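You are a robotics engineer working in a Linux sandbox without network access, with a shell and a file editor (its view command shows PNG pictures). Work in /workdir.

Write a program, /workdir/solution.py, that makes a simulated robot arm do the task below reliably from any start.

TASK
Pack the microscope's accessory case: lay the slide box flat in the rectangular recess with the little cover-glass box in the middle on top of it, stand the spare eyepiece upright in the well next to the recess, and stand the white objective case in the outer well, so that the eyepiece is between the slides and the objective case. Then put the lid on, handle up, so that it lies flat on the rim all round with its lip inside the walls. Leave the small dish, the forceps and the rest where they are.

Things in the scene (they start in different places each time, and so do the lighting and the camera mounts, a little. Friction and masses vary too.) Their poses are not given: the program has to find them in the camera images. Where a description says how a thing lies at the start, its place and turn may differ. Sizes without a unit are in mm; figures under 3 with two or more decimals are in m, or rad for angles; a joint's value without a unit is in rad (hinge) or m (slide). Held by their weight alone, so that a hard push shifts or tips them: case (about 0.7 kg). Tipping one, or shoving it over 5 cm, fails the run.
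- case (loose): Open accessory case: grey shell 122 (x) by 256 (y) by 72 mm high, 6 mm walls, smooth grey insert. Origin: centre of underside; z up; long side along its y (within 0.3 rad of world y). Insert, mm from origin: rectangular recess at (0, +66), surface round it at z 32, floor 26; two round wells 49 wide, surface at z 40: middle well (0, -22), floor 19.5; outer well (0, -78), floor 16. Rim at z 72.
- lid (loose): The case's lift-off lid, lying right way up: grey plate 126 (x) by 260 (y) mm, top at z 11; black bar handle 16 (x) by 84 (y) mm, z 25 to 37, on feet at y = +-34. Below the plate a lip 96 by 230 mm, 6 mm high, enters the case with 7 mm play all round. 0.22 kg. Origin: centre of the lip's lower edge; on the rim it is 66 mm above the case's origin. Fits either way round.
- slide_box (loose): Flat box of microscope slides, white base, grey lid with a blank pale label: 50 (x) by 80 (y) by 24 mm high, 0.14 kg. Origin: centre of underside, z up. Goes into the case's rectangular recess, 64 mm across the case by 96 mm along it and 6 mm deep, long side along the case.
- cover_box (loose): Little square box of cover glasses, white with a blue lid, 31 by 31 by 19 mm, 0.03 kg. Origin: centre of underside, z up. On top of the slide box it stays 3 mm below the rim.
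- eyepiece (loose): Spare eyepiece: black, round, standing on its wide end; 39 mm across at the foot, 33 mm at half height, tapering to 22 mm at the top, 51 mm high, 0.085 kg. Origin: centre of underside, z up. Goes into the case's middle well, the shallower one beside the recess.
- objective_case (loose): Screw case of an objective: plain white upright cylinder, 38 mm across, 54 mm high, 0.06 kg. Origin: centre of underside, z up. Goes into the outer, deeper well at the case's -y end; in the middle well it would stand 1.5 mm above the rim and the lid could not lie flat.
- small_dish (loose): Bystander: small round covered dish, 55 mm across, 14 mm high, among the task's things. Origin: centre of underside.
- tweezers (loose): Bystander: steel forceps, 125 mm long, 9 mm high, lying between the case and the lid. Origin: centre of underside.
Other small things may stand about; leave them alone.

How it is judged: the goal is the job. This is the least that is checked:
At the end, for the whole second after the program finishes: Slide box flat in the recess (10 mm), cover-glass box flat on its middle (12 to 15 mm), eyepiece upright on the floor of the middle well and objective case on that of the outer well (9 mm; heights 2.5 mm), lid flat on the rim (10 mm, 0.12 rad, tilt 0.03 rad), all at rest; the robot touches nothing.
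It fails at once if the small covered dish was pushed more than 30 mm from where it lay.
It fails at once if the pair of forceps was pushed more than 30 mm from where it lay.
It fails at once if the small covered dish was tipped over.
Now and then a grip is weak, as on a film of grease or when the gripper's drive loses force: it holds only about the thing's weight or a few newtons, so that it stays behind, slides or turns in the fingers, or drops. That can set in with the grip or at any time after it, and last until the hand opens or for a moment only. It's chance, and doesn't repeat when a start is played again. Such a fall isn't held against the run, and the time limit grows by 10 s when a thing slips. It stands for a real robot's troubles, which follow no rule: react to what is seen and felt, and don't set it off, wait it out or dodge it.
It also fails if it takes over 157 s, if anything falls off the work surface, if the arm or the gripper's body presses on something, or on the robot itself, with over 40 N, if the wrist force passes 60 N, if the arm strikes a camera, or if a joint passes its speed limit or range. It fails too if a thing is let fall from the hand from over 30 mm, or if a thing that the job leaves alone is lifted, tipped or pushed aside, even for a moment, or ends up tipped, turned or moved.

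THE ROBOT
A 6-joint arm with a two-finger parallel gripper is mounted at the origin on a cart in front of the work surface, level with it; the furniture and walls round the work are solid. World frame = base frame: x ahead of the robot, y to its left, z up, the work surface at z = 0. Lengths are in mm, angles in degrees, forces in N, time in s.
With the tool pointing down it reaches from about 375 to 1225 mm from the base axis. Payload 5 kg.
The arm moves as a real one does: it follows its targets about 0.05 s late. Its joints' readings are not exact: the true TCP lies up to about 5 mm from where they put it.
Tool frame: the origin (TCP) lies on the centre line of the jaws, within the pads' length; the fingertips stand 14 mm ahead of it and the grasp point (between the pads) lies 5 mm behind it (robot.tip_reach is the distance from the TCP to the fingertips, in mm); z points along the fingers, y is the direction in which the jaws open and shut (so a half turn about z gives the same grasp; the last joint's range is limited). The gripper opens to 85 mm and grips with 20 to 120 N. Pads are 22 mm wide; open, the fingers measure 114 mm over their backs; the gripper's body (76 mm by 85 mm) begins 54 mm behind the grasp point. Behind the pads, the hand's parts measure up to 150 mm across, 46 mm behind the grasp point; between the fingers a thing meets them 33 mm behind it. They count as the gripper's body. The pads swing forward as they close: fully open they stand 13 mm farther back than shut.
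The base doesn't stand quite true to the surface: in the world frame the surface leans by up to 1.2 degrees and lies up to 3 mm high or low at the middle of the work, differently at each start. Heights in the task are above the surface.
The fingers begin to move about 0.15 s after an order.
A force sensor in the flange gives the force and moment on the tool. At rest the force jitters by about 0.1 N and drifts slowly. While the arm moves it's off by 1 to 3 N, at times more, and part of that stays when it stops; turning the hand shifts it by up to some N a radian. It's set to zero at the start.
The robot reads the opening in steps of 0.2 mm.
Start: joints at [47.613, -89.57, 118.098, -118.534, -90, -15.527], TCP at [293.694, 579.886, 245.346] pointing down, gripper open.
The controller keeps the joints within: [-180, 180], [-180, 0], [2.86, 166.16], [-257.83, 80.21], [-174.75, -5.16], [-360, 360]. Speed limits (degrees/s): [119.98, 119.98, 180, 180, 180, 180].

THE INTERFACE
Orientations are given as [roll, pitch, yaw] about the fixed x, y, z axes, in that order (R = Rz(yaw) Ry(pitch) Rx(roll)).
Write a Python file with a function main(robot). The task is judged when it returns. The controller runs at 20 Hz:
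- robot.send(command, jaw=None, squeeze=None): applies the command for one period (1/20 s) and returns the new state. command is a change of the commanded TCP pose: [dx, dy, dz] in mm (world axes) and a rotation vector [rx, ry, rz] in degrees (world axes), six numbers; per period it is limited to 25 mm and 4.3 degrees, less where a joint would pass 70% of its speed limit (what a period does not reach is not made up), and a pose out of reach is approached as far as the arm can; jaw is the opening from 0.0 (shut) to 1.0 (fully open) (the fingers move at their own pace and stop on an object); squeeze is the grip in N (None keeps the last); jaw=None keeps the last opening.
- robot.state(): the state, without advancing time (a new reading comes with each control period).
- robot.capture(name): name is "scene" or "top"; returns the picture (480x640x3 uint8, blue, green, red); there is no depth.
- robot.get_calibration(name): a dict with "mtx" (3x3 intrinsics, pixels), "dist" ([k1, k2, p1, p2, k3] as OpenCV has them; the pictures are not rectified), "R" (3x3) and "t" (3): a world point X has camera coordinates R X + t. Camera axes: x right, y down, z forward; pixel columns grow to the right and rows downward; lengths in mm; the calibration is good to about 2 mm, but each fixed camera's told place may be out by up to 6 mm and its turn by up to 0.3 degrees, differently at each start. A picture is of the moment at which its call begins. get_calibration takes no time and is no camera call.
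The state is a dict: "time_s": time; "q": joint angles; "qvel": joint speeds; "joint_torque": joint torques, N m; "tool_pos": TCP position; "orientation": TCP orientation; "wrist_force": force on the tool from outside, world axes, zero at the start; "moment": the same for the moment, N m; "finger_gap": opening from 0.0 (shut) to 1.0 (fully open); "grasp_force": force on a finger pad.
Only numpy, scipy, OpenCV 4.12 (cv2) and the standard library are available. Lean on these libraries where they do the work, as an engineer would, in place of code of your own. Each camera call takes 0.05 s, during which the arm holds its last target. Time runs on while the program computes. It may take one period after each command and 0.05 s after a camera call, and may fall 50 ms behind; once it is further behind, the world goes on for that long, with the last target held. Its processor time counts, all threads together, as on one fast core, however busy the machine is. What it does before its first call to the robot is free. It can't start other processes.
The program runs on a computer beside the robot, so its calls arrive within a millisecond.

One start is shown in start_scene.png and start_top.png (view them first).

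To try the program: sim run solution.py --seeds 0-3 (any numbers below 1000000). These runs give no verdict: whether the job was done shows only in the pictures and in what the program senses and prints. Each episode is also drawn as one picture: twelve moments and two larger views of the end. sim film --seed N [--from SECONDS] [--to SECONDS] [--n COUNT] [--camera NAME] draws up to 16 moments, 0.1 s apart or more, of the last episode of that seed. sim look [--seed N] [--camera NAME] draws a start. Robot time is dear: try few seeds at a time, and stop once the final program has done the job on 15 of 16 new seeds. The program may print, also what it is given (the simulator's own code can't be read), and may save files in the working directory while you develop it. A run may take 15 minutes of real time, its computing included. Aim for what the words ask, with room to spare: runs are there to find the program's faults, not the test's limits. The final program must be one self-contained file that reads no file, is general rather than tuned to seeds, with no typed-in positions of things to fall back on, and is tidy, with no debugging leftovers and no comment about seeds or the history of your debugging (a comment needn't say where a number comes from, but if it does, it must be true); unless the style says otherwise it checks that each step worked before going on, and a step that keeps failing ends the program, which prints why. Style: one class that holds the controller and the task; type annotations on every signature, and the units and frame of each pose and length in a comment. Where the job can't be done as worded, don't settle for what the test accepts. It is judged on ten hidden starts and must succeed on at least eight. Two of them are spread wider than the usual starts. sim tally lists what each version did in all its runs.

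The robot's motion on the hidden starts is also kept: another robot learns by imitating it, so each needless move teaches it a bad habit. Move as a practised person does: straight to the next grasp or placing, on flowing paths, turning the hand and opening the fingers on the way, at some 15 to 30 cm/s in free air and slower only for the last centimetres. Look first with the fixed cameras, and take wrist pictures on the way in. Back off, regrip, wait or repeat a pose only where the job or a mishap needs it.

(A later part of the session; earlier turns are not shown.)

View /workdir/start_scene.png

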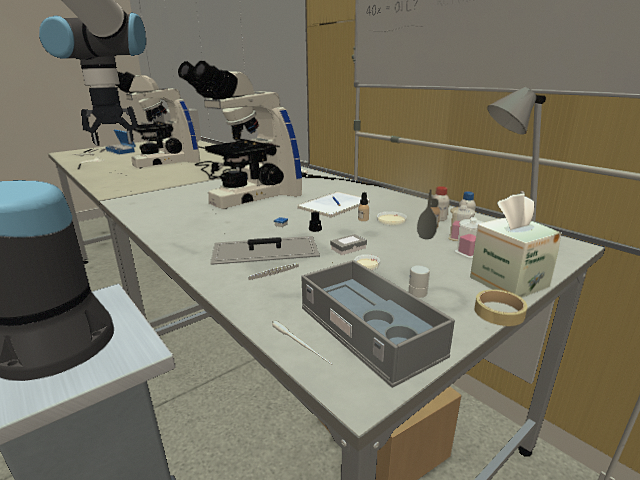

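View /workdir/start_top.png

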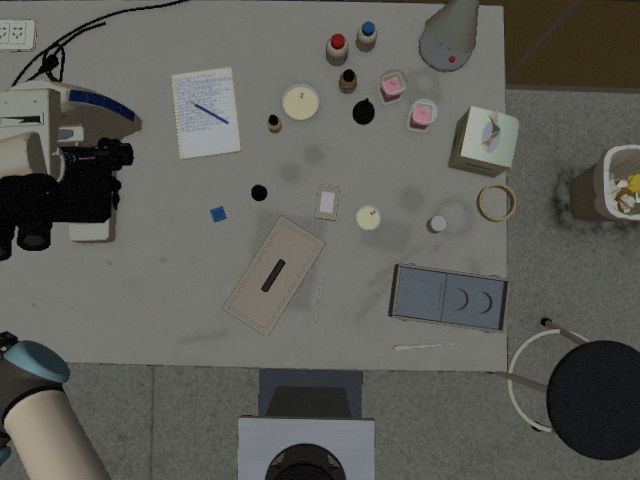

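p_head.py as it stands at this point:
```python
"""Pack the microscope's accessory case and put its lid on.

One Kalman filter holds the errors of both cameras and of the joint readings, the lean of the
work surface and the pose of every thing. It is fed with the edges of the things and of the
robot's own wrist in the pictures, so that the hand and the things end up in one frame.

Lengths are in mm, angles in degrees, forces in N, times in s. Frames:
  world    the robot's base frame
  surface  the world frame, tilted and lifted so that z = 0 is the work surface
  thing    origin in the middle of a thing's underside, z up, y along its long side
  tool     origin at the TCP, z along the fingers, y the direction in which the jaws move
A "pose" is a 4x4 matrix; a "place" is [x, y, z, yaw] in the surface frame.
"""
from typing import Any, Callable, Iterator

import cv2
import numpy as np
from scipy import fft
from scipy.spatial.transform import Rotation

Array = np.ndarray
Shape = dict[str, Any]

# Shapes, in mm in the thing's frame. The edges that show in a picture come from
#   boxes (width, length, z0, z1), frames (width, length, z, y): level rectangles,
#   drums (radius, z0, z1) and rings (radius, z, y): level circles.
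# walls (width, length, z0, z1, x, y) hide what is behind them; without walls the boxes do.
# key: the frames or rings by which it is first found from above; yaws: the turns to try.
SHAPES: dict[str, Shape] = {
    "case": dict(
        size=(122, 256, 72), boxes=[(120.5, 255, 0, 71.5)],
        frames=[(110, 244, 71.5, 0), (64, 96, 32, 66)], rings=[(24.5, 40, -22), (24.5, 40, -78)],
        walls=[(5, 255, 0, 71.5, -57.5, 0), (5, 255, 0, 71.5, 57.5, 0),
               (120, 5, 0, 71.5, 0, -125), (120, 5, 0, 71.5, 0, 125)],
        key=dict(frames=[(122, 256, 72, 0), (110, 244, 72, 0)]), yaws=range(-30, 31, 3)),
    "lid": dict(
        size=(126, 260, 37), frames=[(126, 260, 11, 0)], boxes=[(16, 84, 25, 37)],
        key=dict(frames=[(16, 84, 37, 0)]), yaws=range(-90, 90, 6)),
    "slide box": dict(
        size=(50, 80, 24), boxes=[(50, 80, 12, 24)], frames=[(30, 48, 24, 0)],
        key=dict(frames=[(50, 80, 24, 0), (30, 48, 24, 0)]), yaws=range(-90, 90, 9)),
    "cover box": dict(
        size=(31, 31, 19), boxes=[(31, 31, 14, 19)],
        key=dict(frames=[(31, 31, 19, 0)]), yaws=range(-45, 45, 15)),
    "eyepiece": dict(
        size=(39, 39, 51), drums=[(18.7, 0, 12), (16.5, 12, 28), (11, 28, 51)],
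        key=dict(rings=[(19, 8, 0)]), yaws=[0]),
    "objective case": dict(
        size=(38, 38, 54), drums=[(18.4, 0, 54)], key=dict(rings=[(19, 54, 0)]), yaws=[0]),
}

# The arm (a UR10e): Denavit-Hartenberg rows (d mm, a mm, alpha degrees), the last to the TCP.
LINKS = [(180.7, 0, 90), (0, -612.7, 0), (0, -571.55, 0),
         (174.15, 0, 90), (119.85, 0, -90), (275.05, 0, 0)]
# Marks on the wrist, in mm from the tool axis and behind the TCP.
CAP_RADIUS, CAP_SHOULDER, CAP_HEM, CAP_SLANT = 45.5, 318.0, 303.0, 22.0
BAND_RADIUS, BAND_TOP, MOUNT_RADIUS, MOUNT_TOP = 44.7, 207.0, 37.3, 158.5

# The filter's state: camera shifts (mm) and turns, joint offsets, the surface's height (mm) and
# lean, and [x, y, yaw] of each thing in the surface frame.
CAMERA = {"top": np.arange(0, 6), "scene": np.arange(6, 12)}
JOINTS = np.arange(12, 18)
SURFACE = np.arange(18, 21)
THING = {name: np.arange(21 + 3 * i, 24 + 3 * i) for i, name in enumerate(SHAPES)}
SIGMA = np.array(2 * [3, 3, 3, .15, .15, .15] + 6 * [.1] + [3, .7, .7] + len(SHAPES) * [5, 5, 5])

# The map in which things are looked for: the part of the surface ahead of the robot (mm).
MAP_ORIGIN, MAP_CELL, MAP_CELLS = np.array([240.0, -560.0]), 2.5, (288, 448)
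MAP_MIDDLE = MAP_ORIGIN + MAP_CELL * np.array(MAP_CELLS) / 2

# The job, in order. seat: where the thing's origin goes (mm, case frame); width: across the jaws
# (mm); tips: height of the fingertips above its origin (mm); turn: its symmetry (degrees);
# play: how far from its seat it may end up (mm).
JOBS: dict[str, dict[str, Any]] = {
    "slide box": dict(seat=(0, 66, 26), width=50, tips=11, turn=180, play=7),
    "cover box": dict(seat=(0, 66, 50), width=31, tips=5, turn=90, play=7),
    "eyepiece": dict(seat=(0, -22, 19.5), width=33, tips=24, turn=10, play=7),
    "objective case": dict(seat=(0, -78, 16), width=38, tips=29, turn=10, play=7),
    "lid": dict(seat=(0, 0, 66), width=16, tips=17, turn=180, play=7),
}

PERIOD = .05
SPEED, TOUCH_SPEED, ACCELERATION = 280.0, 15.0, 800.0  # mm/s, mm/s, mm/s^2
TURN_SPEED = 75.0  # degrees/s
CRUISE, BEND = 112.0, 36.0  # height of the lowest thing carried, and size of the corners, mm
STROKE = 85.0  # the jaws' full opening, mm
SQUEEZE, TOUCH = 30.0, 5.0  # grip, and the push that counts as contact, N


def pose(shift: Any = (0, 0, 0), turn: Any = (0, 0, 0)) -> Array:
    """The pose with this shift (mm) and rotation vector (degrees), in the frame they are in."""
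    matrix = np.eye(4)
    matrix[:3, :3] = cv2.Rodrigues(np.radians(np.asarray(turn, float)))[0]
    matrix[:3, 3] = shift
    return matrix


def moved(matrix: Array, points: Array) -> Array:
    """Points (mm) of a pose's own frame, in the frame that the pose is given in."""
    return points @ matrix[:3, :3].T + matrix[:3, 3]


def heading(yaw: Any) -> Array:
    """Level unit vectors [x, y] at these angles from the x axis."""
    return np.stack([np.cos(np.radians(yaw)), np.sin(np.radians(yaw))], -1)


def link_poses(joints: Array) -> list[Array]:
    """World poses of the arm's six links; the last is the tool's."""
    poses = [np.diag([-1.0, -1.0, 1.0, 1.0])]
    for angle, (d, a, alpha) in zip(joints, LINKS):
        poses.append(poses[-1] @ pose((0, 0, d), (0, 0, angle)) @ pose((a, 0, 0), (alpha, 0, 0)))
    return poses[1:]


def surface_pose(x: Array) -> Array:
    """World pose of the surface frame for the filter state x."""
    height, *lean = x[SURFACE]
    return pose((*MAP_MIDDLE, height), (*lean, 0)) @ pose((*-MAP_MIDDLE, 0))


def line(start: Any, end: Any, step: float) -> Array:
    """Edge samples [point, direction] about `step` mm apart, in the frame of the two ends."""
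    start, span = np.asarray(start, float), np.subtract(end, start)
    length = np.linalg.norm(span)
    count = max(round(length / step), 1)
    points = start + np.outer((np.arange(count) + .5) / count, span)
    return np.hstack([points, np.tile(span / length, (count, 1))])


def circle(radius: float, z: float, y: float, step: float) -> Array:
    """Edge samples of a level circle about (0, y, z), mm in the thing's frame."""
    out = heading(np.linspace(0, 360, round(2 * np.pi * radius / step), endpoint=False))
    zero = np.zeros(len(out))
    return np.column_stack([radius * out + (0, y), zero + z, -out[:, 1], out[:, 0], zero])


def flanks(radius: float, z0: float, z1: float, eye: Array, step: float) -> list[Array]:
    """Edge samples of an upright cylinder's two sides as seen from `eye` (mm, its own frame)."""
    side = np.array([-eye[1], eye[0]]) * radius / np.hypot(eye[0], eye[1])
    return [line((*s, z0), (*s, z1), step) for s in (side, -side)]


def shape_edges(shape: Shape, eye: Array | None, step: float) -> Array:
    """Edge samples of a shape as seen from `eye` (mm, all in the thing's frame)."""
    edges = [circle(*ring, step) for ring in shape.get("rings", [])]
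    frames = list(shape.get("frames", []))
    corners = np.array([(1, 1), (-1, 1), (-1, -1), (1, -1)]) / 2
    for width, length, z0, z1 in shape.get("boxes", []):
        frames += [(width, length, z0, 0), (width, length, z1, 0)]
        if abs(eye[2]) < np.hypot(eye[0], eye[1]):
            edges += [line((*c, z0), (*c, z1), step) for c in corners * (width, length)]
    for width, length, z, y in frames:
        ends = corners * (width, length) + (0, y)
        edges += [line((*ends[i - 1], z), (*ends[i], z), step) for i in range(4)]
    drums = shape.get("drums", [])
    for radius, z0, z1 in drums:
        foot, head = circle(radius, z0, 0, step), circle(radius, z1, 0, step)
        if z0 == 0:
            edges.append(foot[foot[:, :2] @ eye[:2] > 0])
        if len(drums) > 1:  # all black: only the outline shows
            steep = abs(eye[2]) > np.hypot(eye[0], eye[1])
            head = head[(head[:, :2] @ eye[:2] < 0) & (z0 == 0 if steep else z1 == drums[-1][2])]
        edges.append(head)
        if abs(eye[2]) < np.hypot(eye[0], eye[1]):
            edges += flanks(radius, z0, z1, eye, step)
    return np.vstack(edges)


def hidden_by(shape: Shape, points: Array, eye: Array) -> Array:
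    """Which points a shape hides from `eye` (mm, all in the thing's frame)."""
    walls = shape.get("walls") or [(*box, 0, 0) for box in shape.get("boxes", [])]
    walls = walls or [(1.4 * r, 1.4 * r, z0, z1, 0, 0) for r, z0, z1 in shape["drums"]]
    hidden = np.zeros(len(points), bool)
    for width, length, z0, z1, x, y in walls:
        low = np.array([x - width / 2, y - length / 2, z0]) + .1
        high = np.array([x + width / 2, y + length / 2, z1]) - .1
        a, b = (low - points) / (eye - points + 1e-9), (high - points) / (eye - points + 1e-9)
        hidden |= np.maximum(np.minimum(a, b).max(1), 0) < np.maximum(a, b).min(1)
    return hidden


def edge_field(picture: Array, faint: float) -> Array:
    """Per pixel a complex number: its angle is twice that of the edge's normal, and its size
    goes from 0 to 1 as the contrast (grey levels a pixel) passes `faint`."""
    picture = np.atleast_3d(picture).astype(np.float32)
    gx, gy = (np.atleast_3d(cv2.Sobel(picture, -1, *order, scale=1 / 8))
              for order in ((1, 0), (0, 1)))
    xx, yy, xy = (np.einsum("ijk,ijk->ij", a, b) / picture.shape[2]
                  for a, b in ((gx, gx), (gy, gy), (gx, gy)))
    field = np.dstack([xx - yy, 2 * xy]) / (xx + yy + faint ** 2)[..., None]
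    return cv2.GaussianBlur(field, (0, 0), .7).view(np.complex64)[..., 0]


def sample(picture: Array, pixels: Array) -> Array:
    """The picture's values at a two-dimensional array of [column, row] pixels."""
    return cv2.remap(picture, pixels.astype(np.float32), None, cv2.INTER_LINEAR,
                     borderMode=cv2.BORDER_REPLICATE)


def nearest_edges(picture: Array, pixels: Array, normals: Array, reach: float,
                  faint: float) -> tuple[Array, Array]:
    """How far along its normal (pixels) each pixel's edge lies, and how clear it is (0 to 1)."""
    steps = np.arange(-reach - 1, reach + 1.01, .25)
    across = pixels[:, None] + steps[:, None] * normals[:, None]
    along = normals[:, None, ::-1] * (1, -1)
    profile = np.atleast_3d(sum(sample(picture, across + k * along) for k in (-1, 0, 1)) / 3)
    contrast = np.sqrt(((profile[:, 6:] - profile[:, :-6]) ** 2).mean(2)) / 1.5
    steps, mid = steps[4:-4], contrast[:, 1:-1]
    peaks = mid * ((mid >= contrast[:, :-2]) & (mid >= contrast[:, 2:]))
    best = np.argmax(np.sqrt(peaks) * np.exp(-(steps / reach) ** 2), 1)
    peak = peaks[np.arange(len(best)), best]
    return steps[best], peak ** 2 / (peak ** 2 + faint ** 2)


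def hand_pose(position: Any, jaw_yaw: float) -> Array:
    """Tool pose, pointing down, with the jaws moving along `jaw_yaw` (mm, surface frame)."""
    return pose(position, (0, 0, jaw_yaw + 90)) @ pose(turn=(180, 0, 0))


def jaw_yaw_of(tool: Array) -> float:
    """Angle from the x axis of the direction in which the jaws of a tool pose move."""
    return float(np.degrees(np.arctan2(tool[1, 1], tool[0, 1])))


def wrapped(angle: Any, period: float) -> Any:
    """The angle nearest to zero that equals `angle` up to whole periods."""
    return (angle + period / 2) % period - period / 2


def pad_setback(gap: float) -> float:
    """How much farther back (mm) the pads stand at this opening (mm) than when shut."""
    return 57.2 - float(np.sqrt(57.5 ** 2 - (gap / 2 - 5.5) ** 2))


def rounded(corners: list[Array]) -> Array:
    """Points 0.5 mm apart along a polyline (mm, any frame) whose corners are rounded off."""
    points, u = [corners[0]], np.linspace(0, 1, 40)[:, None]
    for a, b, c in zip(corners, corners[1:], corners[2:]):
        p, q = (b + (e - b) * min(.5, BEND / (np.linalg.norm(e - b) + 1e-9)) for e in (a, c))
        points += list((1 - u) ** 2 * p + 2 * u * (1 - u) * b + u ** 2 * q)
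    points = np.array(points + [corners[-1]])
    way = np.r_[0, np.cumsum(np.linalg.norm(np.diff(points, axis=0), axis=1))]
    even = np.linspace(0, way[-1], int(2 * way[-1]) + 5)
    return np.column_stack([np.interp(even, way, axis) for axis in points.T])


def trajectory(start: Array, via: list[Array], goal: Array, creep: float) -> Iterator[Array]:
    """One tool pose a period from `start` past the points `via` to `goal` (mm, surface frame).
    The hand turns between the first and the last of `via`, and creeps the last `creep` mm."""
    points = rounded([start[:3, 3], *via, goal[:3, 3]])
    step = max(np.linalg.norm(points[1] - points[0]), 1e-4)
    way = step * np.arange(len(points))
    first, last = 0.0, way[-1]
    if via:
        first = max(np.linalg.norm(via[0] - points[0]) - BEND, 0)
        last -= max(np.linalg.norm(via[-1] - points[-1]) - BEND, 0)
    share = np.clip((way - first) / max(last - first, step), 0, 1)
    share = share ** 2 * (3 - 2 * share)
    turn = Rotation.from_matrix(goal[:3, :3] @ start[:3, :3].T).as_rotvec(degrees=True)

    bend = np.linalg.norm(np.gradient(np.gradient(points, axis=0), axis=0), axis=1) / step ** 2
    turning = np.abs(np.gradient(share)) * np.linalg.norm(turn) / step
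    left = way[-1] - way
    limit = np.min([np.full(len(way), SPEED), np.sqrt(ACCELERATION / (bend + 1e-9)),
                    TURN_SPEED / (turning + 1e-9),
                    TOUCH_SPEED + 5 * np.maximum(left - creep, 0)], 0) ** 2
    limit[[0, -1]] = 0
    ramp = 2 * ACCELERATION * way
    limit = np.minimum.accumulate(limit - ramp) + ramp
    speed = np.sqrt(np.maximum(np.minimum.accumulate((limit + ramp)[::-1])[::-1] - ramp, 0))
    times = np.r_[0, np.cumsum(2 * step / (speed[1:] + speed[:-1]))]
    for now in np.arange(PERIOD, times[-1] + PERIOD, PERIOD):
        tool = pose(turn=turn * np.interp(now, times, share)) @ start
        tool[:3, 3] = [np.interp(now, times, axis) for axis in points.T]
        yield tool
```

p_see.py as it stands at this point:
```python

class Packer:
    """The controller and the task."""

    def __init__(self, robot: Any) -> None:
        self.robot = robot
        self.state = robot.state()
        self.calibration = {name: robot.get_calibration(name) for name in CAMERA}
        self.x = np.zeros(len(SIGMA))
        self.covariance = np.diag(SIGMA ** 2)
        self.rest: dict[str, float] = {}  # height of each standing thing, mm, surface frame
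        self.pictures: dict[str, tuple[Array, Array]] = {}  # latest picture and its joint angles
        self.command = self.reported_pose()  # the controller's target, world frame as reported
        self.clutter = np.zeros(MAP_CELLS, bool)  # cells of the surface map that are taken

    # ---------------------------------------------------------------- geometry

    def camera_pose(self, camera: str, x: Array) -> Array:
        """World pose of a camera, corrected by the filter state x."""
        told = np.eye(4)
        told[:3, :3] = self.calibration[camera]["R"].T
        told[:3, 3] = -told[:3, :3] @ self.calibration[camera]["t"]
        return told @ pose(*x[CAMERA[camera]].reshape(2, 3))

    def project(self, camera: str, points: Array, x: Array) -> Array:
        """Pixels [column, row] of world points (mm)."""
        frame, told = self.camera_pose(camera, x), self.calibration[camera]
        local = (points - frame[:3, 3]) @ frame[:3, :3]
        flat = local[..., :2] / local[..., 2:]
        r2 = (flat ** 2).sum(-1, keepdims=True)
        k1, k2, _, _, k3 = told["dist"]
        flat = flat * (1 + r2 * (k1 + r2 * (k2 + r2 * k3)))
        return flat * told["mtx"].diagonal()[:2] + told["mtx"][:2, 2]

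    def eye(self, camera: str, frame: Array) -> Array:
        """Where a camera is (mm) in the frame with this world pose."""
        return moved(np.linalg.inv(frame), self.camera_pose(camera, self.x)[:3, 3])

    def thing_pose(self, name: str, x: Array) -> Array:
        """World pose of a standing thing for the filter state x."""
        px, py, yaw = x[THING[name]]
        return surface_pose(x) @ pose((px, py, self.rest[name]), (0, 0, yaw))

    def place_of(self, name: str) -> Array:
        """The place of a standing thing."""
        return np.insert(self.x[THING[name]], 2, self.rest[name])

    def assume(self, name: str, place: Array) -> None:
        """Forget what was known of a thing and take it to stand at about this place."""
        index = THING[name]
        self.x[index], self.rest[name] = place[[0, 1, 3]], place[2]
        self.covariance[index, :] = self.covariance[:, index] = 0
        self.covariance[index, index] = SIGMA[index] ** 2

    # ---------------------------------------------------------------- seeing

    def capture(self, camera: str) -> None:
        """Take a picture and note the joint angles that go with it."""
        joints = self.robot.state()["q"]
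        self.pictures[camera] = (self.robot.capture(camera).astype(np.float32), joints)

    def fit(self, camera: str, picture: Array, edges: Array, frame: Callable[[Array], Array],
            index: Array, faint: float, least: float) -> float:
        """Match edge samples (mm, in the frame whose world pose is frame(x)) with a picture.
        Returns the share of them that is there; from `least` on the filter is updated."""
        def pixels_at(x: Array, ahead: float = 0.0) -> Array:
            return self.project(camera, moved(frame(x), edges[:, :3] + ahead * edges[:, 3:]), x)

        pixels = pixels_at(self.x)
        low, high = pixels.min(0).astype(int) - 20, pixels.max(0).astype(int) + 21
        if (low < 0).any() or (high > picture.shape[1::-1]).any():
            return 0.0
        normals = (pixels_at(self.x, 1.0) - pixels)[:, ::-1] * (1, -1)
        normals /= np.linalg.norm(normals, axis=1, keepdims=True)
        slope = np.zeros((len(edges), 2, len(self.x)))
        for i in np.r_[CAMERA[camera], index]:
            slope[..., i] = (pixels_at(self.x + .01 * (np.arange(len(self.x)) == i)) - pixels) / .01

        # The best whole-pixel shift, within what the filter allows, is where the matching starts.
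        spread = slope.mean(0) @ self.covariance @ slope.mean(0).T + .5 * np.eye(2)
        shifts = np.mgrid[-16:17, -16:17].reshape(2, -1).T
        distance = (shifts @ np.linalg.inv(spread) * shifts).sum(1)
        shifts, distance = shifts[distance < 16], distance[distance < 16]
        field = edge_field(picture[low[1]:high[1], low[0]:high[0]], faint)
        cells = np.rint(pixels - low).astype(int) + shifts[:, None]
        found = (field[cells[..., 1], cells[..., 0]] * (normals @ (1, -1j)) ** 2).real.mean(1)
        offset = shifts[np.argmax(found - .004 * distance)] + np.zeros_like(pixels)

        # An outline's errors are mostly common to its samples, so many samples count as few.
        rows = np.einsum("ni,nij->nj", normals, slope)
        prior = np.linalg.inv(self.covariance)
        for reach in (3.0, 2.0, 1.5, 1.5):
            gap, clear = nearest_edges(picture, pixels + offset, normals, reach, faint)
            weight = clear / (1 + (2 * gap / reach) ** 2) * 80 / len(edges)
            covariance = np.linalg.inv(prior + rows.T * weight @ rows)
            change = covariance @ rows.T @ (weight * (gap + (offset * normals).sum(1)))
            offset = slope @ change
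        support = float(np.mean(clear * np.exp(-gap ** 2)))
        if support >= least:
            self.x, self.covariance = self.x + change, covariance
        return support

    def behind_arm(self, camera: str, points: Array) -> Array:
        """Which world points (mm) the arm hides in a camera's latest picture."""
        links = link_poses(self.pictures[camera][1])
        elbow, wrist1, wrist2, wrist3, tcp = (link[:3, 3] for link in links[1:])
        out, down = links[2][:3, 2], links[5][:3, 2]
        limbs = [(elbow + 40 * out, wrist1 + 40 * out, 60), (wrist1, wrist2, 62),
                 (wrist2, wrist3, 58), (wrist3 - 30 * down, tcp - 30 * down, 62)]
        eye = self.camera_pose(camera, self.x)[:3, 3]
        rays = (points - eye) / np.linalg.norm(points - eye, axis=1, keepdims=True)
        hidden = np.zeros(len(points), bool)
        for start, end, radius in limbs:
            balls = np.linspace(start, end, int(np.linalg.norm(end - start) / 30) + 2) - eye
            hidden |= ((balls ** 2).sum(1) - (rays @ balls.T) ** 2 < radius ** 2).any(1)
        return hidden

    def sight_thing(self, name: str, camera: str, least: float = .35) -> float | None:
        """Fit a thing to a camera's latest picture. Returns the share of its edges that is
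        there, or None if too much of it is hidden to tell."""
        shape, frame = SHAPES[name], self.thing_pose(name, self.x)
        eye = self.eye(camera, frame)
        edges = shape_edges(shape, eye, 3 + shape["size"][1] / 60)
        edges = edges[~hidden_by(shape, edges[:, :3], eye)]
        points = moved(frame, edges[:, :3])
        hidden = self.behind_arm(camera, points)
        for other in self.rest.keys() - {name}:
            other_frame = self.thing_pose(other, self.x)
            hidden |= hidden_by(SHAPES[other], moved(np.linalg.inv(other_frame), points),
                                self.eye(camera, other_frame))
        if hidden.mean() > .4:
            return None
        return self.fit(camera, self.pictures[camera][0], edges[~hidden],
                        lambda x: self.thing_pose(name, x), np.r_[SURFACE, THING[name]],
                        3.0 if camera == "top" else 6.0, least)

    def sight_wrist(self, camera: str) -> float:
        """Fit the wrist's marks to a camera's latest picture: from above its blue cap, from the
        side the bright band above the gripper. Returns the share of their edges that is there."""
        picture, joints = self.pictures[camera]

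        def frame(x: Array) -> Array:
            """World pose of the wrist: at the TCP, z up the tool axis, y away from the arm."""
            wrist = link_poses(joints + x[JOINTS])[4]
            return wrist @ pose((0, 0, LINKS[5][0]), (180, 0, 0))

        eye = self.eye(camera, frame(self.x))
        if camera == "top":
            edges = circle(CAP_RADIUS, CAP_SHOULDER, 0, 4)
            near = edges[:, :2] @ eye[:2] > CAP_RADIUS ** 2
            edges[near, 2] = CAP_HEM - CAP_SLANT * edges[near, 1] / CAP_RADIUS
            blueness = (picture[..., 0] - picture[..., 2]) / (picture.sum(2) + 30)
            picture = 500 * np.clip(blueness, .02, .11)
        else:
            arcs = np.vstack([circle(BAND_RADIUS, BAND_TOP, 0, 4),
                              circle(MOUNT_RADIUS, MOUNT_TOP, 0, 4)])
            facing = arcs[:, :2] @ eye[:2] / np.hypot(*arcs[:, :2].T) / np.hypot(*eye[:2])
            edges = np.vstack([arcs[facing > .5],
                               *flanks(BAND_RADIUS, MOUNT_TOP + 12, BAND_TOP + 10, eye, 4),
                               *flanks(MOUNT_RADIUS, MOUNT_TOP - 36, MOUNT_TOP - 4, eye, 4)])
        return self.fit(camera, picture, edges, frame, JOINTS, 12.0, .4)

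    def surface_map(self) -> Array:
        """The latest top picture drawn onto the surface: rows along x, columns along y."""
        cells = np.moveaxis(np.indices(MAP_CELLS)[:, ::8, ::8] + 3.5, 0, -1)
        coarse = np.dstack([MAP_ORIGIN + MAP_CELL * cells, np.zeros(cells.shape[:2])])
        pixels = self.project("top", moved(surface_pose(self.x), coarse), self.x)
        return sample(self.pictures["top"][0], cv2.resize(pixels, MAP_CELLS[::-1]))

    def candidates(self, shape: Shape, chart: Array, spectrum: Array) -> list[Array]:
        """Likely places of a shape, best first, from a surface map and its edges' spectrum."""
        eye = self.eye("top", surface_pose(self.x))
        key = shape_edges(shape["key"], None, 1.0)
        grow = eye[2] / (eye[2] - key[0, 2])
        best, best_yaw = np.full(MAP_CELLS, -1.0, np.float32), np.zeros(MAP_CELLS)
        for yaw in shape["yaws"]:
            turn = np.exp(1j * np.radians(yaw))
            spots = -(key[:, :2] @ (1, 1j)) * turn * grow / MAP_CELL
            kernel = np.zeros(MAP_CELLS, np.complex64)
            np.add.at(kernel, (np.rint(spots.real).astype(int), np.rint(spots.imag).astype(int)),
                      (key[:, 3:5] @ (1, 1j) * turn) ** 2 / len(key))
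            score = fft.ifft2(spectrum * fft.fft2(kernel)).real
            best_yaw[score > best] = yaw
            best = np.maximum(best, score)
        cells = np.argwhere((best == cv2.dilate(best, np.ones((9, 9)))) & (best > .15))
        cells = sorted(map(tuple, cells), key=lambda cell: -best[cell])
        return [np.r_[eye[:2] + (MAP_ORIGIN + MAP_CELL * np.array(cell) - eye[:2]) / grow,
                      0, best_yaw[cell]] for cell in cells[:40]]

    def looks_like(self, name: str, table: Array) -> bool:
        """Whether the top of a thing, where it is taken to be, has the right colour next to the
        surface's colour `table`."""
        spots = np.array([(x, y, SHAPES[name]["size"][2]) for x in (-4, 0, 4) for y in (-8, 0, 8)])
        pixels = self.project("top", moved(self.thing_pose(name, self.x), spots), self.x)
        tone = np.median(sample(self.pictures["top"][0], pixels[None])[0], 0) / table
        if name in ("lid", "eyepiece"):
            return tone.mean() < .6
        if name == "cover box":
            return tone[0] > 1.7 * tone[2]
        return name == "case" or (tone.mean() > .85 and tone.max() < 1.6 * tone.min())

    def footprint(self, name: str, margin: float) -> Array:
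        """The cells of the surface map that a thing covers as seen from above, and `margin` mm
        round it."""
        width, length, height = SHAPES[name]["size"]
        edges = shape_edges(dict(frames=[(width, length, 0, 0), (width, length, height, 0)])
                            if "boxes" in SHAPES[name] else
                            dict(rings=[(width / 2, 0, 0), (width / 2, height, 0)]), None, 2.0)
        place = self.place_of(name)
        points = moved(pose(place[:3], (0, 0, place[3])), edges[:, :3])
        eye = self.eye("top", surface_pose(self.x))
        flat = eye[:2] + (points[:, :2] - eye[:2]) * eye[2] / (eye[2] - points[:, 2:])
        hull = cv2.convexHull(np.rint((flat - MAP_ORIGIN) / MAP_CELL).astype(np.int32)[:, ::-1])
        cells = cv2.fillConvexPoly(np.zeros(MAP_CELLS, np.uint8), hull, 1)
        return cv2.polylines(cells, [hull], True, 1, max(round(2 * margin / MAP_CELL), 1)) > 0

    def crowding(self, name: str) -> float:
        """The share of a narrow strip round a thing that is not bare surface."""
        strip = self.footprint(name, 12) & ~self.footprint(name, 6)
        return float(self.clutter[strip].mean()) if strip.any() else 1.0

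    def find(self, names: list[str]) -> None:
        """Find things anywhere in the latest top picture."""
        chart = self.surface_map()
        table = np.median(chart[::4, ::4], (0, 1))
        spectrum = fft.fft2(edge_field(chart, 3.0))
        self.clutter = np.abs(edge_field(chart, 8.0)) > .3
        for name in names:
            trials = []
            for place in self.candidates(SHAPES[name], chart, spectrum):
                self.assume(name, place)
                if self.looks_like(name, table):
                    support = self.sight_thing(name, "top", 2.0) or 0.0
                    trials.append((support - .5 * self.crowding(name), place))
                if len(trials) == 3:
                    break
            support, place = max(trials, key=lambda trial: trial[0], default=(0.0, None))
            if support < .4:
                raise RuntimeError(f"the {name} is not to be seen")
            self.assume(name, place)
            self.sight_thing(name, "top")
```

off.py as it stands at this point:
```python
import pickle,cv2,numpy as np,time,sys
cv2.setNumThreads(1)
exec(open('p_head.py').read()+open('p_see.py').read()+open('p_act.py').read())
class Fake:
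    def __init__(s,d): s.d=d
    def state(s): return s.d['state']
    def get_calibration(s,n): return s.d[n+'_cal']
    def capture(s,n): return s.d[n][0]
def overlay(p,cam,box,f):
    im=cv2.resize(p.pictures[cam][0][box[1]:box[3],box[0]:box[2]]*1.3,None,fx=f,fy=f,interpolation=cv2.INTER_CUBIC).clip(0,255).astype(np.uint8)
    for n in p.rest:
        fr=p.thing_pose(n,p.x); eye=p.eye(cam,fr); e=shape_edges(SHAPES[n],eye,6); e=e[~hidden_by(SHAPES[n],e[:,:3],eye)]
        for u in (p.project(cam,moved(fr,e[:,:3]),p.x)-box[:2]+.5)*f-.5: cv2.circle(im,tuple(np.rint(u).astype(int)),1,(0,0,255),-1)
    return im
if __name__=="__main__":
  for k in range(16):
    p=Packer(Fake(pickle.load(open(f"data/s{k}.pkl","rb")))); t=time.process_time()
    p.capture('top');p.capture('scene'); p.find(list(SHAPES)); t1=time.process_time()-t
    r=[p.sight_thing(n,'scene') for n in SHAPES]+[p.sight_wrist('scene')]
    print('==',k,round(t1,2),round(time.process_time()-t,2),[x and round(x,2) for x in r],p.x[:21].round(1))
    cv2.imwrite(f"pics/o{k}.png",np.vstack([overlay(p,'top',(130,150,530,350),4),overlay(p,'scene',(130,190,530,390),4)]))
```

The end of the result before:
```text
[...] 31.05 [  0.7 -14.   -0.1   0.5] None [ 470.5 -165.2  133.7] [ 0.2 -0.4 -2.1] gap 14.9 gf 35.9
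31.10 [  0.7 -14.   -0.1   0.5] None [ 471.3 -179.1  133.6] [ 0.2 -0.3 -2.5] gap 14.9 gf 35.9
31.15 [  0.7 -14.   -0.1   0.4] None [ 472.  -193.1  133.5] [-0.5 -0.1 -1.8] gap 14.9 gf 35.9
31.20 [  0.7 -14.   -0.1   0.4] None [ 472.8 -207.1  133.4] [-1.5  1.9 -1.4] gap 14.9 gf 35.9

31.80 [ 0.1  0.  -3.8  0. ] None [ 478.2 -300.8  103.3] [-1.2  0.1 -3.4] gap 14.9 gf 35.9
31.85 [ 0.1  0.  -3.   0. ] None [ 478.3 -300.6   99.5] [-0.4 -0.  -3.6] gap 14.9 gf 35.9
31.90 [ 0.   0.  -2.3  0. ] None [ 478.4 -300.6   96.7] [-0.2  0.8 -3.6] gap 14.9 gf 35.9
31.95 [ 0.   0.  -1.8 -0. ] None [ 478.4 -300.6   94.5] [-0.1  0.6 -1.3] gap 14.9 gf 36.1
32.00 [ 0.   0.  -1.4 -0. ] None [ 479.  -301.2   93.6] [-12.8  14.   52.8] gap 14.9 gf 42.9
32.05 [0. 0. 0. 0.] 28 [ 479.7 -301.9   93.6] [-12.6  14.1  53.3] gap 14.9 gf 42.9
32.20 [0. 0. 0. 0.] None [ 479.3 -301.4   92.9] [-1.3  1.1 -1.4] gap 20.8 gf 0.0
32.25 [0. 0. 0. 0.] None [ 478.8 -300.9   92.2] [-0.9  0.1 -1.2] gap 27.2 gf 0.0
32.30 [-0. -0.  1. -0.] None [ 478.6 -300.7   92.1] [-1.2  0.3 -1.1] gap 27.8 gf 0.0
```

```bash
cd /workdir; python3 - <<'E'
s=open('p_head.py').read()
s=s.replace("""frames=[(110, 244, 71.5, 0), (64, 96, 32, 66)], rings=[(24.5, 40, -22), (24.5, 40, -78)],""","""frames=[(110, 244, 71.5, 0), (110, 112, 32, 66), (110, 132, 40, -56), (64, 96, 32, 66)],
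        rings=[(24.5, 40, -22), (24.5, 40, -78)],""").replace("range(-30, 31, 3)","range(-30, 31, 2)")
open('p_head.py','w').write(s)
s=open('p_see.py').read()
a=s.index("            trials = []"); 
s=s[:a]+'''            trials = []
            known = self.x.copy(), self.covariance.copy()
            for place in self.candidates(SHAPES[name], chart, spectrum):
                self.assume(name, place)
                if self.looks_like(name, table) and self.sight_thing(name, "top"):
                    place = self.place_of(name)
                    self.x, self.covariance = known[0].copy(), known[1].copy()
                    self.assume(name, place)
                    merit = (self.sight_thing(name, "top") or 0.0) - .5 * self.crowding(name)
                    trials.append((merit, self.x, self.covariance, place))
                self.x, self.covariance = known[0].copy(), known[1].copy()
                if len(trials) == 3:
                    break
            print(name, [(round(t[0],2), t[3][:2].round()) for t in trials]) #DBG
            merit, self.x, self.covariance, place = max(trials, key=lambda trial: trial[0])
'''
open('p_see.py','w').write(s)
s=open('off.py').read()
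s=s.replace("  for k in range(16):","  T=[]\n  for k in range(16):")
s+='''    u=p.project('top',p.thing_pose('case',p.x)[:3,3]+[0,0,50],p.x).astype(int); T.append(overlay(p,'top',(u[0]-68,u[1]-46,u[0]+68,u[1]+46),3.5))
  cv2.imwrite("pics/z.png",np.vstack([np.hstack(T[i*4:i*4+4]) for i in range(4)]))
'''
open('off.py','w').write(s)
E
OMP_NUM_THREADS=1 python3 off.py | grep -E '^(eye|case|==)' | cut -c1-110
```

View /workdir/pics/z.png

```text
case [(0.8, array([416., 282.])), (0.41, array([ 455., -270.])), (0.44, array([432., 337.]))]
eyepiece [(0.97, array([622.,  46.])), (0.72, array([850.,  90.])), (0.41, array([ 592., -117.]))]
== 0 0.4 0.44 [0.69, 0.76, 0.9, 0.87, 0.91, 0.87, 0.79] [ 0.8  1.3  2.6 -0.1 -0.  -0.  -0.3  1.7  4.8 -0.2  0.
case [(0.68, array([ 446., -195.])), (0.33, array([388., 167.])), (0.69, array([ 442., -183.]))]
eyepiece [(0.96, array([559., 242.])), (0.74, array([837., 101.])), (0.42, array([ 577., -174.]))]
== 1 0.34 0.37 [0.74, 0.8, 0.91, None, 0.9, 0.84, 0.85] [ 0.8 -1.5  4.6  0.1 -0.  -0.1 -7.7 -2.2  7.9 -0.1  0.
case [(0.66, array([496., 176.])), (0.39, array([513., 236.])), (0.17, array([900., -16.]))]
eyepiece [(0.98, array([ 668., -148.])), (0.72, array([849.,  91.])), (0.67, array([947., -81.]))]
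== 2 0.33 0.36 [0.76, 0.8, 0.85, 0.82, 0.9, 0.83, 0.83] [ 1.2  0.8  4.9 -0.  -0.  -0.1  1.8 -1.8  2.1 -0.1  0.
case [(0.77, array([ 481., -301.])), (0.44, array([452., 240.])), (0.38, array([ 476., -235.]))]
eyepiece [(0.97, array([684., -49.])), (0.75, array([845.,  88.])), (0.7, array([946., -86.]))]
== 3 0.34 0.37 [0.69, 0.83, 0.81, 0.83, 0.86, None, 0.75] [-1.6  1.8  3.2  0.  -0.   0.1  3.7 -1.6 -1.9 -0.   
case [(0.66, array([466., 186.])), (0.45, array([ 503., -275.])), (0.37, array([481., 246.]))]
eyepiece [(0.98, array([564., -92.])), (0.43, array([662., 254.])), (0.76, array([840.,  94.]))]
== 4 0.34 0.37 [0.72, 0.76, 0.83, 0.88, 0.82, 0.83, 0.82] [ 2.   0.2 -1.5  0.   0.  -0.1 -1.5 -0.6  6.6 -0.1  
case [(0.68, array([ 435., -251.])), (0.39, array([ 426., -313.])), (0.15, array([897., -16.]))]
eyepiece [(0.89, array([ 594., -369.])), (0.4, array([ 679., -212.])), (0.7, array([847.,  90.]))]
== 5 0.33 0.37 [0.69, 0.69, 0.9, 0.86, 0.84, 0.78, 0.83] [ 1.5  0.1  1.4  0.  -0.  -0.2 -1.5 -2.   1.7 -0.1  0
case [(0.7, array([432., 244.])), (0.39, array([438., 301.])), (0.13, array([896., -28.]))]
eyepiece [(0.98, array([622.,  72.])), (0.78, array([844.,  91.])), (0.66, array([943., -82.]))]
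== 6 0.35 0.38 [0.73, 0.7, 0.84, 0.88, 0.92, 0.84, 0.83] [ 0.5 -1.4  3.   0.1 -0.   0.   1.3  2.5  0.4 -0.2  0
case [(0.63, array([ 474., -241.])), (0.59, array([ 477., -227.])), (0.34, array([ 464., -308.]))]
eyepiece [(0.96, array([572., 270.])), (0.76, array([844.,  92.])), (0.47, array([556., -70.]))]
== 7 0.35 0.38 [0.76, 0.69, 0.89, None, 0.9, 0.85, 0.81] [ 0.7 -0.5  3.7  0.  -0.   0.  -1.4 -1.1  0.1 -0.1  0
case [(0.6, array([515., 151.])), (0.53, array([ 432., -195.])), (0.15, array([895., -19.]))]
eyepiece [(0.97, array([678.,  44.])), (0.43, array([659., 262.])), (0.75, array([844.,  88.]))]
== 8 0.36 0.39 [0.75, 0.66, 0.87, None, 0.91, 0.88, 0.78] [-0.4 -0.7 -0.6 -0.   0.   0.1 -0.7  0.8 -0.1  0.  -
case [(0.65, array([ 491., -182.])), (0.61, array([ 491., -168.])), (0.53, array([459., 144.]))]
eyepiece [(0.98, array([ 608., -154.])), (0.49, array([ 692., -222.])), (0.74, array([852.,  94.]))]
== 9 0.35 0.38 [0.74, 0.69, 0.79, 0.85, None, 0.82, 0.77] [ 0.8 -0.6 -1.  -0.1 -0.1 -0.2  0.2  1.2  2.7 -0.1  
case [(0.69, array([447., 262.])), (0.34, array([460., 321.])), (0.14, array([896., -13.]))]
eyepiece [(0.98, array([ 678., -127.])), (0.74, array([844.,  93.])), (0.54, array([951., -84.]))]
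== 10 0.32 0.35 [0.7, 0.79, 0.86, 0.84, 0.91, 0.78, 0.83] [ 1.4  0.8  0.3 -0.  -0.  -0.  -1.2  1.7  4.9 -0.2 -
case [(0.66, array([438., 226.])), (0.37, array([456., 286.])), (0.14, array([889.,  61.]))]
eyepiece [(0.96, array([699.,  72.])), (0.77, array([835.,  90.])), (0.45, array([ 659., -120.]))]
== 11 0.34 0.37 [0.66, 0.77, 0.89, 0.85, 0.92, 0.83, 0.74] [ 1.3 -1.2  2.6  0.   0.   0.1 -0.2 -2.4  3.8 -0.  
case [(0.69, array([ 465., -233.])), (0.66, array([ 468., -219.])), (0.44, array([466., 108.]))]
eyepiece [(0.93, array([638., 269.])), (0.44, array([ 586., -373.])), (0.69, array([944., -78.]))]
== 12 0.33 0.36 [0.76, 0.75, 0.88, 0.87, 0.94, 0.84, 0.78] [-0.8  0.7  2.6  0.   0.1 -0.1 -1.6 -1.6  3.9  0.1 
case [(0.71, array([476., -93.])), (0.3, array([400., 287.])), (0.13, array([908., -14.]))]
eyepiece [(0.97, array([684., -48.])), (0.75, array([853.,  94.])), (0.29, array([964., -81.]))]
== 13 0.32 0.36 [0.77, 0.73, 0.84, 0.94, 0.95, 0.82, 0.84] [-1.7  3.1  1.9 -0.   0.1 -0.   2.7  1.   5.   0.  
case [(0.82, array([ 440., -219.])), (0.65, array([ 444., -246.])), (0.14, array([893., -10.]))]
eyepiece [(0.97, array([ 562., -203.])), (0.76, array([842.,  99.])), (0.41, array([ 624., -244.]))]
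== 14 0.33 0.35 [0.78, 0.62, 0.89, 0.88, None, 0.83, 0.78] [-0.2 -1.4  4.3  0.1  0.1  0.1  0.1  0.6  5.5 -0.1 
case [(0.62, array([469., 308.])), (0.51, array([ 431., -166.])), (0.13, array([896., -17.]))]
eyepiece [(0.96, array([701.,  60.])), (0.75, array([847.,  94.])), (0.39, array([958., -81.]))]
== 15 0.36 0.39 [0.71, 0.66, 0.87, 0.89, 0.88, 0.87, 0.84] [ 0.9  1.  -0.6 -0.   0.1  0.  -0.7 -2.   5.2 -0.
```

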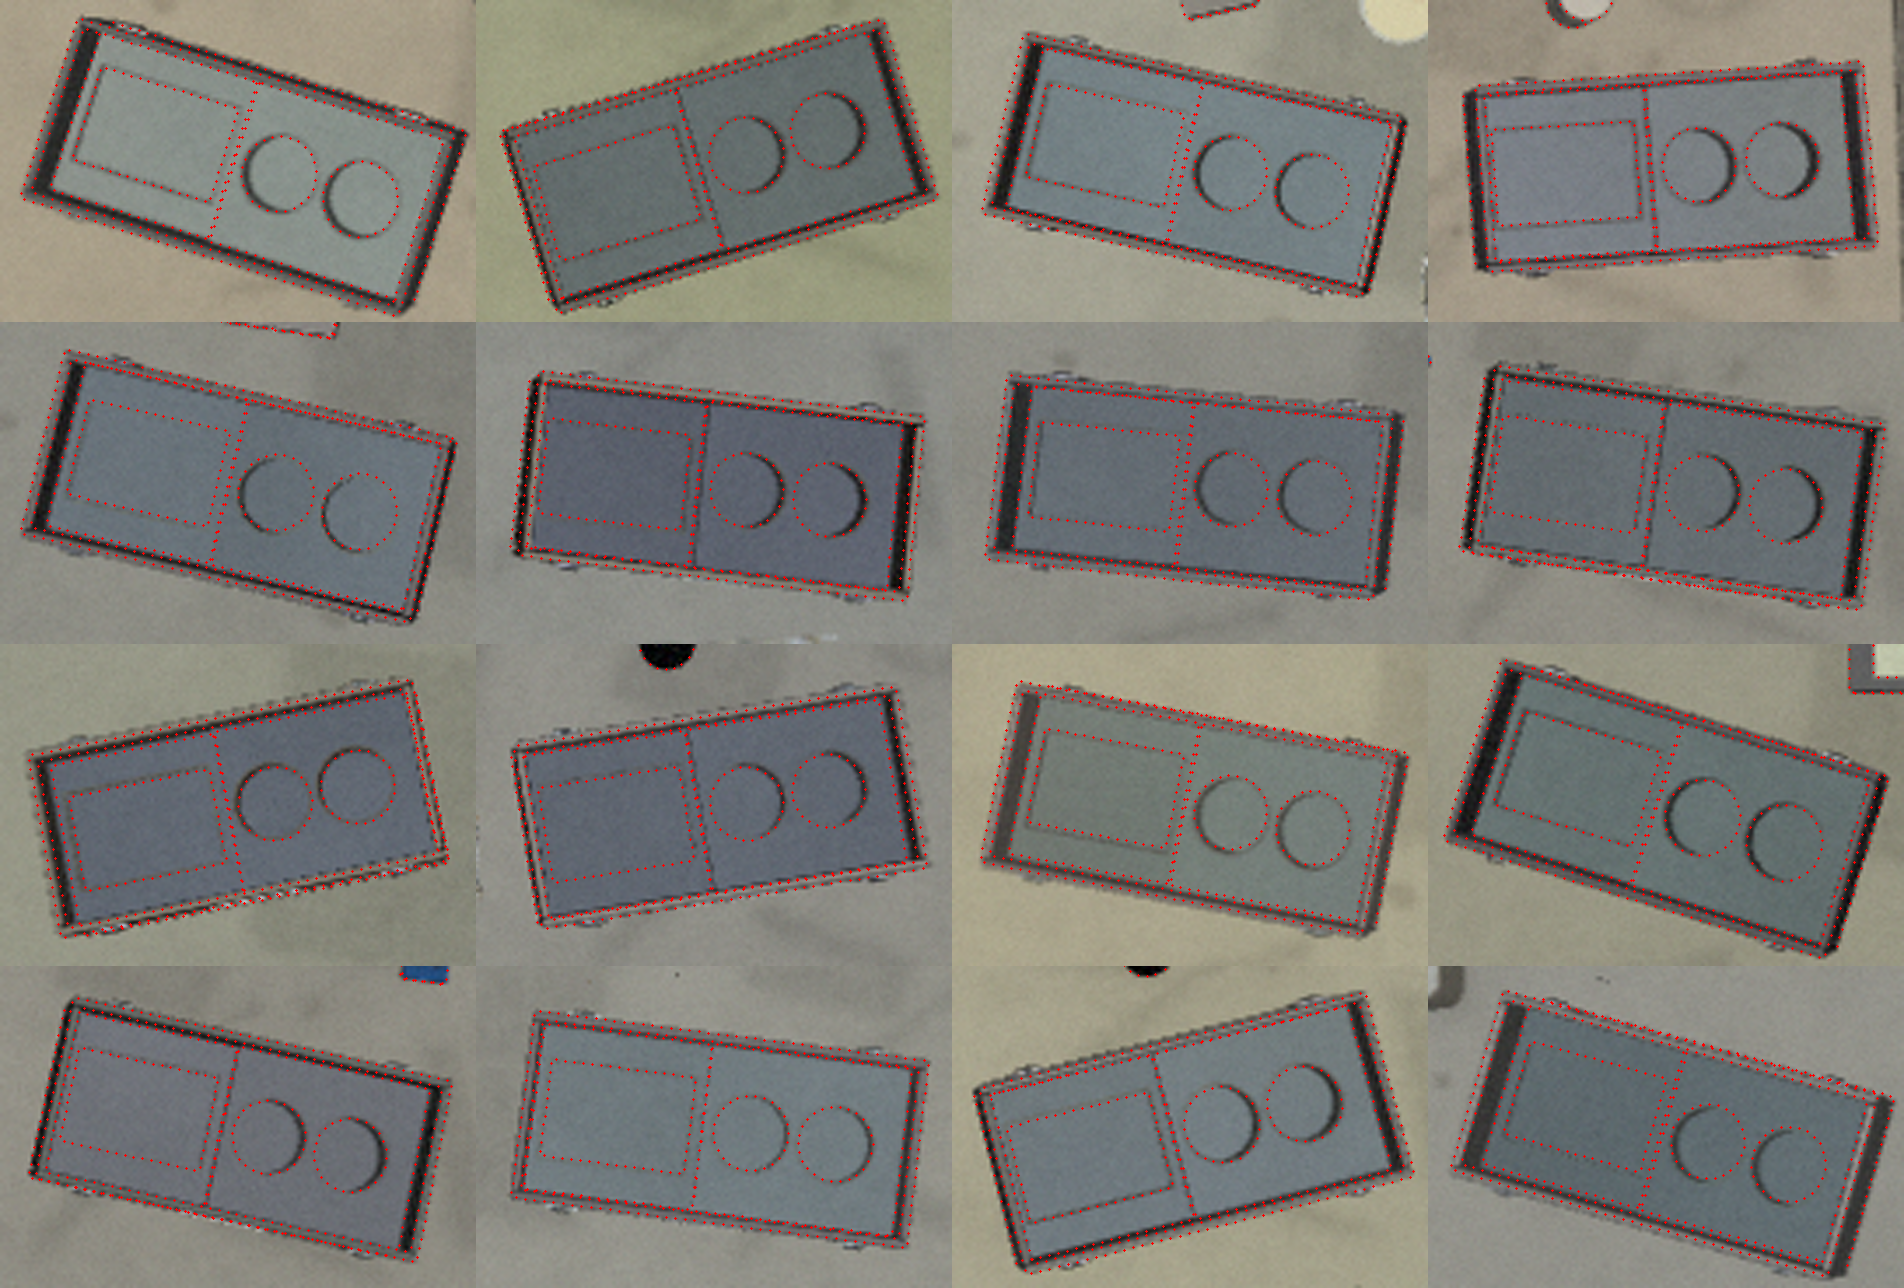

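```bash
cd /workdir; python3 - <<'E'
s=open('p_see.py').read()
a=s.index("    def find(self"); 
s=s[:a]+'''    def read_map(self) -> None:
        """Draw the latest top picture onto the surface and note what is seen there."""
        cells = np.moveaxis(np.indices(MAP_CELLS)[:, ::8, ::8] + 3.5, 0, -1)
        coarse = np.dstack([MAP_ORIGIN + MAP_CELL * cells, np.zeros(cells.shape[:2])])
        pixels = self.project("top", moved(surface_pose(self.x), coarse), self.x)
        chart = sample(self.pictures["top"][0], cv2.resize(pixels, MAP_CELLS[::-1]))
        self.table_colour = np.median(chart[::4, ::4], (0, 1))
        self.spectrum = fft.fft2(edge_field(chart, 3.0))
        self.clutter = np.abs(edge_field(chart, 8.0)) > .3

    def choose(self, name: str, places: list[Array], cameras: list[str]) -> bool:
        """Fit a thing at the first few of these places where its colour is right, and keep the
        best fit. Returns whether any was good."""
        known, trials = (self.x, self.covariance), []
        for place in places:
            self.assume(name, place)
            if self.looks_like(name):
                supports = [self.sight_thing(name, camera) for camera in cameras]
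                supports = [support for support in supports if support is not None] or [0.0]
                merit = np.mean(supports) - .5 * self.crowding(name)
                trials.append((merit, self.x, self.covariance, place[2]))
            self.x, self.covariance = known
            if len(trials) == 3:
                break
        print(name, [(round(t[0],2), t[1][THING[name]].round(1)) for t in trials]) #DBG
        best = max(trials, key=lambda trial: trial[0], default=(0.0,))
        if best[0] < .45:
            self.rest.pop(name, None)
            return False
        _, self.x, self.covariance, self.rest[name] = best
        return True

    def survey(self) -> None:
        """Find all the things."""
        for camera in CAMERA:
            self.capture(camera)
        self.read_map()
        # The case's many parallel edges fit in several ways from above. It is fitted last, and
        # from the side first, when the other things have tied the two cameras together.
        cases = self.candidates(SHAPES["case"])
        self.assume("case", cases[0])
        for name in reversed(JOBS):
            if not self.choose(name, self.candidates(SHAPES[name]), ["top"]):
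                raise RuntimeError(f"the {name} is not to be seen")
        for name in sorted(JOBS, key=lambda name: -SHAPES[name]["size"][1]):
            self.sight_thing(name, "scene", .5)
        if not self.choose("case", cases, ["scene", "top"]):
            raise RuntimeError("the case is not to be seen")
        self.sight_wrist("scene")
'''
a=s.index("    def surface_map"); b=s.index("    def candidates"); s=s[:a]+s[b:]
s=s.replace("shape: Shape, chart: Array, spectrum: Array)","shape: Shape)").replace("ifft2(spectrum","ifft2(self.spectrum").replace("best first, from a surface map and its edges' spectrum.","best first, in the surface map.")
s=s.replace("name: str, table: Array)","name: str)").replace(" / table\n"," / self.table_colour\n").replace("surface's colour `table`.","surface's.")
s=s.replace('''        index = THING[name]
''','''        index, self.x, self.covariance = THING[name], self.x.copy(), self.covariance.copy()
''')
s=s.replace('''are taken
''','''are taken
        self.spectrum = np.zeros(MAP_CELLS, np.complex64)  # Fourier transform of the map's edges
        self.table_colour = np.ones(3)
''',1)
open('p_see.py','w').write(s)
s=open('off.py').read()
a=s.index("    p.capture('top')"); b=s.index("    cv2.imwrite(f\"pics/o")
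s=s[:a]+"    p.survey(); print('==',k,round(time.process_time()-t,2),p.x[:21].round(1).tolist())\n"+s[b:]
open('off.py','w').write(s)
E
OMP_NUM_THREADS=1 python3 off.py | grep -E '^(case|==)' | sed 's/np.float64//g;s/array//g'
```

```text
case [((0.75), ([414.3, 282.8, -16.6])), ((0.32), ([ 453.2, -271. ,  -20.2])), ((0.42), ([428.9, 331.1, -16.3]))]
== 0 0.32 [0.7, 1.3, 2.4, -0.0, -0.0, 0.1, 0.5, 1.7, 3.1, -0.2, 0.0, -0.3, -0.1, -0.0, -0.1, -0.0, -0.0, 0.0, 0.0, 0.5, 0.1]
case [((0.69), ([ 447. , -197.9,   15.5])), ((0.25), ([388. , 167.5, -30. ])), ((0.58), ([ 445. , -191.6,   15.6]))]
== 1 0.3 [1.6, -0.4, 3.5, 0.1, 0.1, -0.0, -4.8, -1.5, 5.8, -0.1, -0.0, 0.1, 0.1, -0.1, -0.0, -0.0, 0.0, 0.0, -2.4, 0.2, 0.5]
case [((0.72), ([495.1, 178.4, -14. ])), ((0.4), ([511.2, 245.5, -13.9])), ((0.23), ([899.7, -16.2,   0. ]))]
== 2 0.3 [0.8, 0.7, 5.7, -0.0, -0.0, -0.1, 1.7, -1.7, 1.9, -0.1, 0.2, -0.1, -0.0, -0.1, -0.1, -0.0, -0.0, 0.0, -1.2, 1.0, -0.4]
case [((0.76), ([ 481.5, -301.7,    2.8])), ((0.34), ([451.8, 241.9, -15.7])), ((0.37), ([ 479.1, -239.7,    3.2]))]
== 3 0.3 [-1.5, 0.7, 4.3, 0.0, -0.0, -0.1, 1.7, -1.5, -2.5, -0.0, 0.1, 0.1, 0.0, -0.0, -0.0, -0.0, 0.0, 0.0, -1.2, 0.1, -1.4]
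case [((0.68), ([464. , 185.4, -14.4])), ((0.36), ([ 503.8, -276.6,  -14.1])), ((0.36), ([478.5, 247.9, -14.1]))]
== 4 0.3 [1.9, 0.0, -0.7, 0.1, 0.0, -0.1, -1.0, -0.7, 6.3, -0.1, 0.1, 0.1, 0.1, -0.0, 0.0, 0.0, 0.0, 0.0, 0.7, -0.4, 0.6]
case [((0.74), ([ 434.4, -256.2,   -7.5])), ((0.38), ([ 425.6, -320.6,   -7.5])), ((0.21), ([897.1, -16.1,   0. ]))]
== 5 0.32 [0.5, -0.0, -0.8, 0.0, 0.0, -0.2, -0.7, -0.5, 1.6, -0.0, 0.2, 0.1, 0.0, -0.0, -0.0, 0.0, 0.0, 0.0, -1.8, 0.7, 0.0]
case [((0.71), ([433.3, 244.9,  -4.2])), ((0.39), ([437.6, 299.7,  -4. ])), ((0.17), ([896.1, -27.9,   0. ]))]
== 6 0.35 [0.0, 0.1, 0.0, 0.0, -0.0, 0.1, 2.8, 2.7, 2.9, -0.2, 0.1, -0.0, 0.1, -0.0, -0.0, 0.0, 0.0, 0.0, 2.1, 0.1, 0.3]
case [((0.72), ([ 474.6, -243.6,   -9.4])), ((0.51), ([ 476.2, -233.7,   -9.7])), ((0.33), ([ 463.7, -315.7,   -9. ]))]
== 7 0.3 [-0.1, -0.7, 2.6, 0.0, -0.0, 0.1, -0.8, -0.2, -0.2, -0.1, 0.0, -0.1, 0.0, -0.0, -0.0, -0.0, 0.0, 0.0, -0.9, 1.0, -0.4]
case [((0.68), ([517. , 150.7,   9.9])), ((0.35), ([ 440.1, -195. ,   28.8])), ((0.2), ([895. , -19.1,   0. ]))]
== 8 0.3 [-0.1, 0.2, -0.5, -0.0, 0.0, 0.1, -0.5, 0.4, 0.9, -0.0, -0.1, 0.0, 0.0, -0.0, 0.0, 0.0, 0.0, 0.0, 0.1, -0.1, 0.1]
case [((0.73), ([ 491.5, -184.1,    9.6])), ((0.61), ([ 490.7, -176.8,    9.4])), ((0.41), ([457. , 144.9,  13.5]))]
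== 9 0.31 [-0.3, 0.3, 0.7, -0.1, -0.0, -0.2, 1.4, 1.4, 3.8, -0.1, 0.3, -0.1, -0.0, -0.1, -0.1, -0.0, -0.0, 0.0, -3.3, -0.4, 0.6]
case [((0.7), ([444.6, 261.7, -12.1])), ((0.38), ([457.5, 317.5, -11.7])), ((0.2), ([896.5, -13.2,   0. ]))]
== 10 0.31 [1.0, -0.3, 2.7, -0.0, 0.0, 0.0, -0.9, 1.7, 3.9, -0.2, 0.0, -0.1, 0.0, -0.1, -0.0, -0.0, -0.0, 0.0, 1.7, 0.5, 0.3]
case [((0.65), ([437.4, 225.2, -16.2])), ((0.35), ([454.2, 282.5, -16.3])), ((0.17), ([888.9,  61.2,   0. ]))]
== 11 0.32 [1.3, -1.2, 2.6, 0.0, 0.0, -0.1, -1.9, -2.0, 2.6, -0.0, 0.2, 0.1, 0.1, -0.1, -0.0, 0.0, 0.0, 0.0, -2.7, -0.3, 0.0]
case [((0.71), ([ 466.3, -236.3,  -11.2])), ((0.56), ([ 467.6, -228.1,  -11. ])), ((0.32), ([467.8, 105.2,  16.4]))]
== 12 0.33 [-0.1, -0.1, 3.0, 0.0, 0.1, -0.2, -2.3, -1.9, 3.2, 0.1, 0.1, 0.2, 0.0, -0.0, -0.0, -0.0, 0.0, 0.0, 0.1, -0.4, -0.8]
case [((0.72), ([473.7, -92.3,  -8.1])), ((0.2), ([399.5, 286.9, -30. ])), ((0.17), ([908.4, -13.7,  -2. ]))]
== 13 0.33 [-1.0, 2.7, 3.4, -0.0, 0.1, -0.1, 1.8, 0.1, 5.2, 0.0, 0.0, -0.1, -0.1, -0.1, -0.1, -0.0, -0.0, 0.0, -0.3, 0.4, 0.1]
case [((0.78), ([ 437.2, -221.8,   12.7])), ((0.43), ([ 444. , -252.6,   12.7])), ((0.19), ([893.5,  -9.8,  -2. ]))]
== 14 0.31 [-0.0, -1.2, 4.7, 0.1, 0.1, 0.1, -0.0, 0.5, 5.5, -0.1, 0.1, 0.1, 0.1, -0.1, -0.0, 0.0, 0.0, 0.0, -1.2, -0.4, -0.5]
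case [((0.64), ([467.6, 309.5, -15.8])), ((0.41), ([ 432.5, -167.2,   -2.6])), ((0.17), ([896.4, -16.8,  -2. ]))]
== 15 0.32 [0.5, 0.8, -0.4, 0.0, 0.1, 0.0, -1.0, -2.0, 4.1, -0.0, 0.0, -0.0, 0.0, -0.1, -0.0, -0.0, 0.0, 0.0, -5.0, 0.9, -0.5]
```

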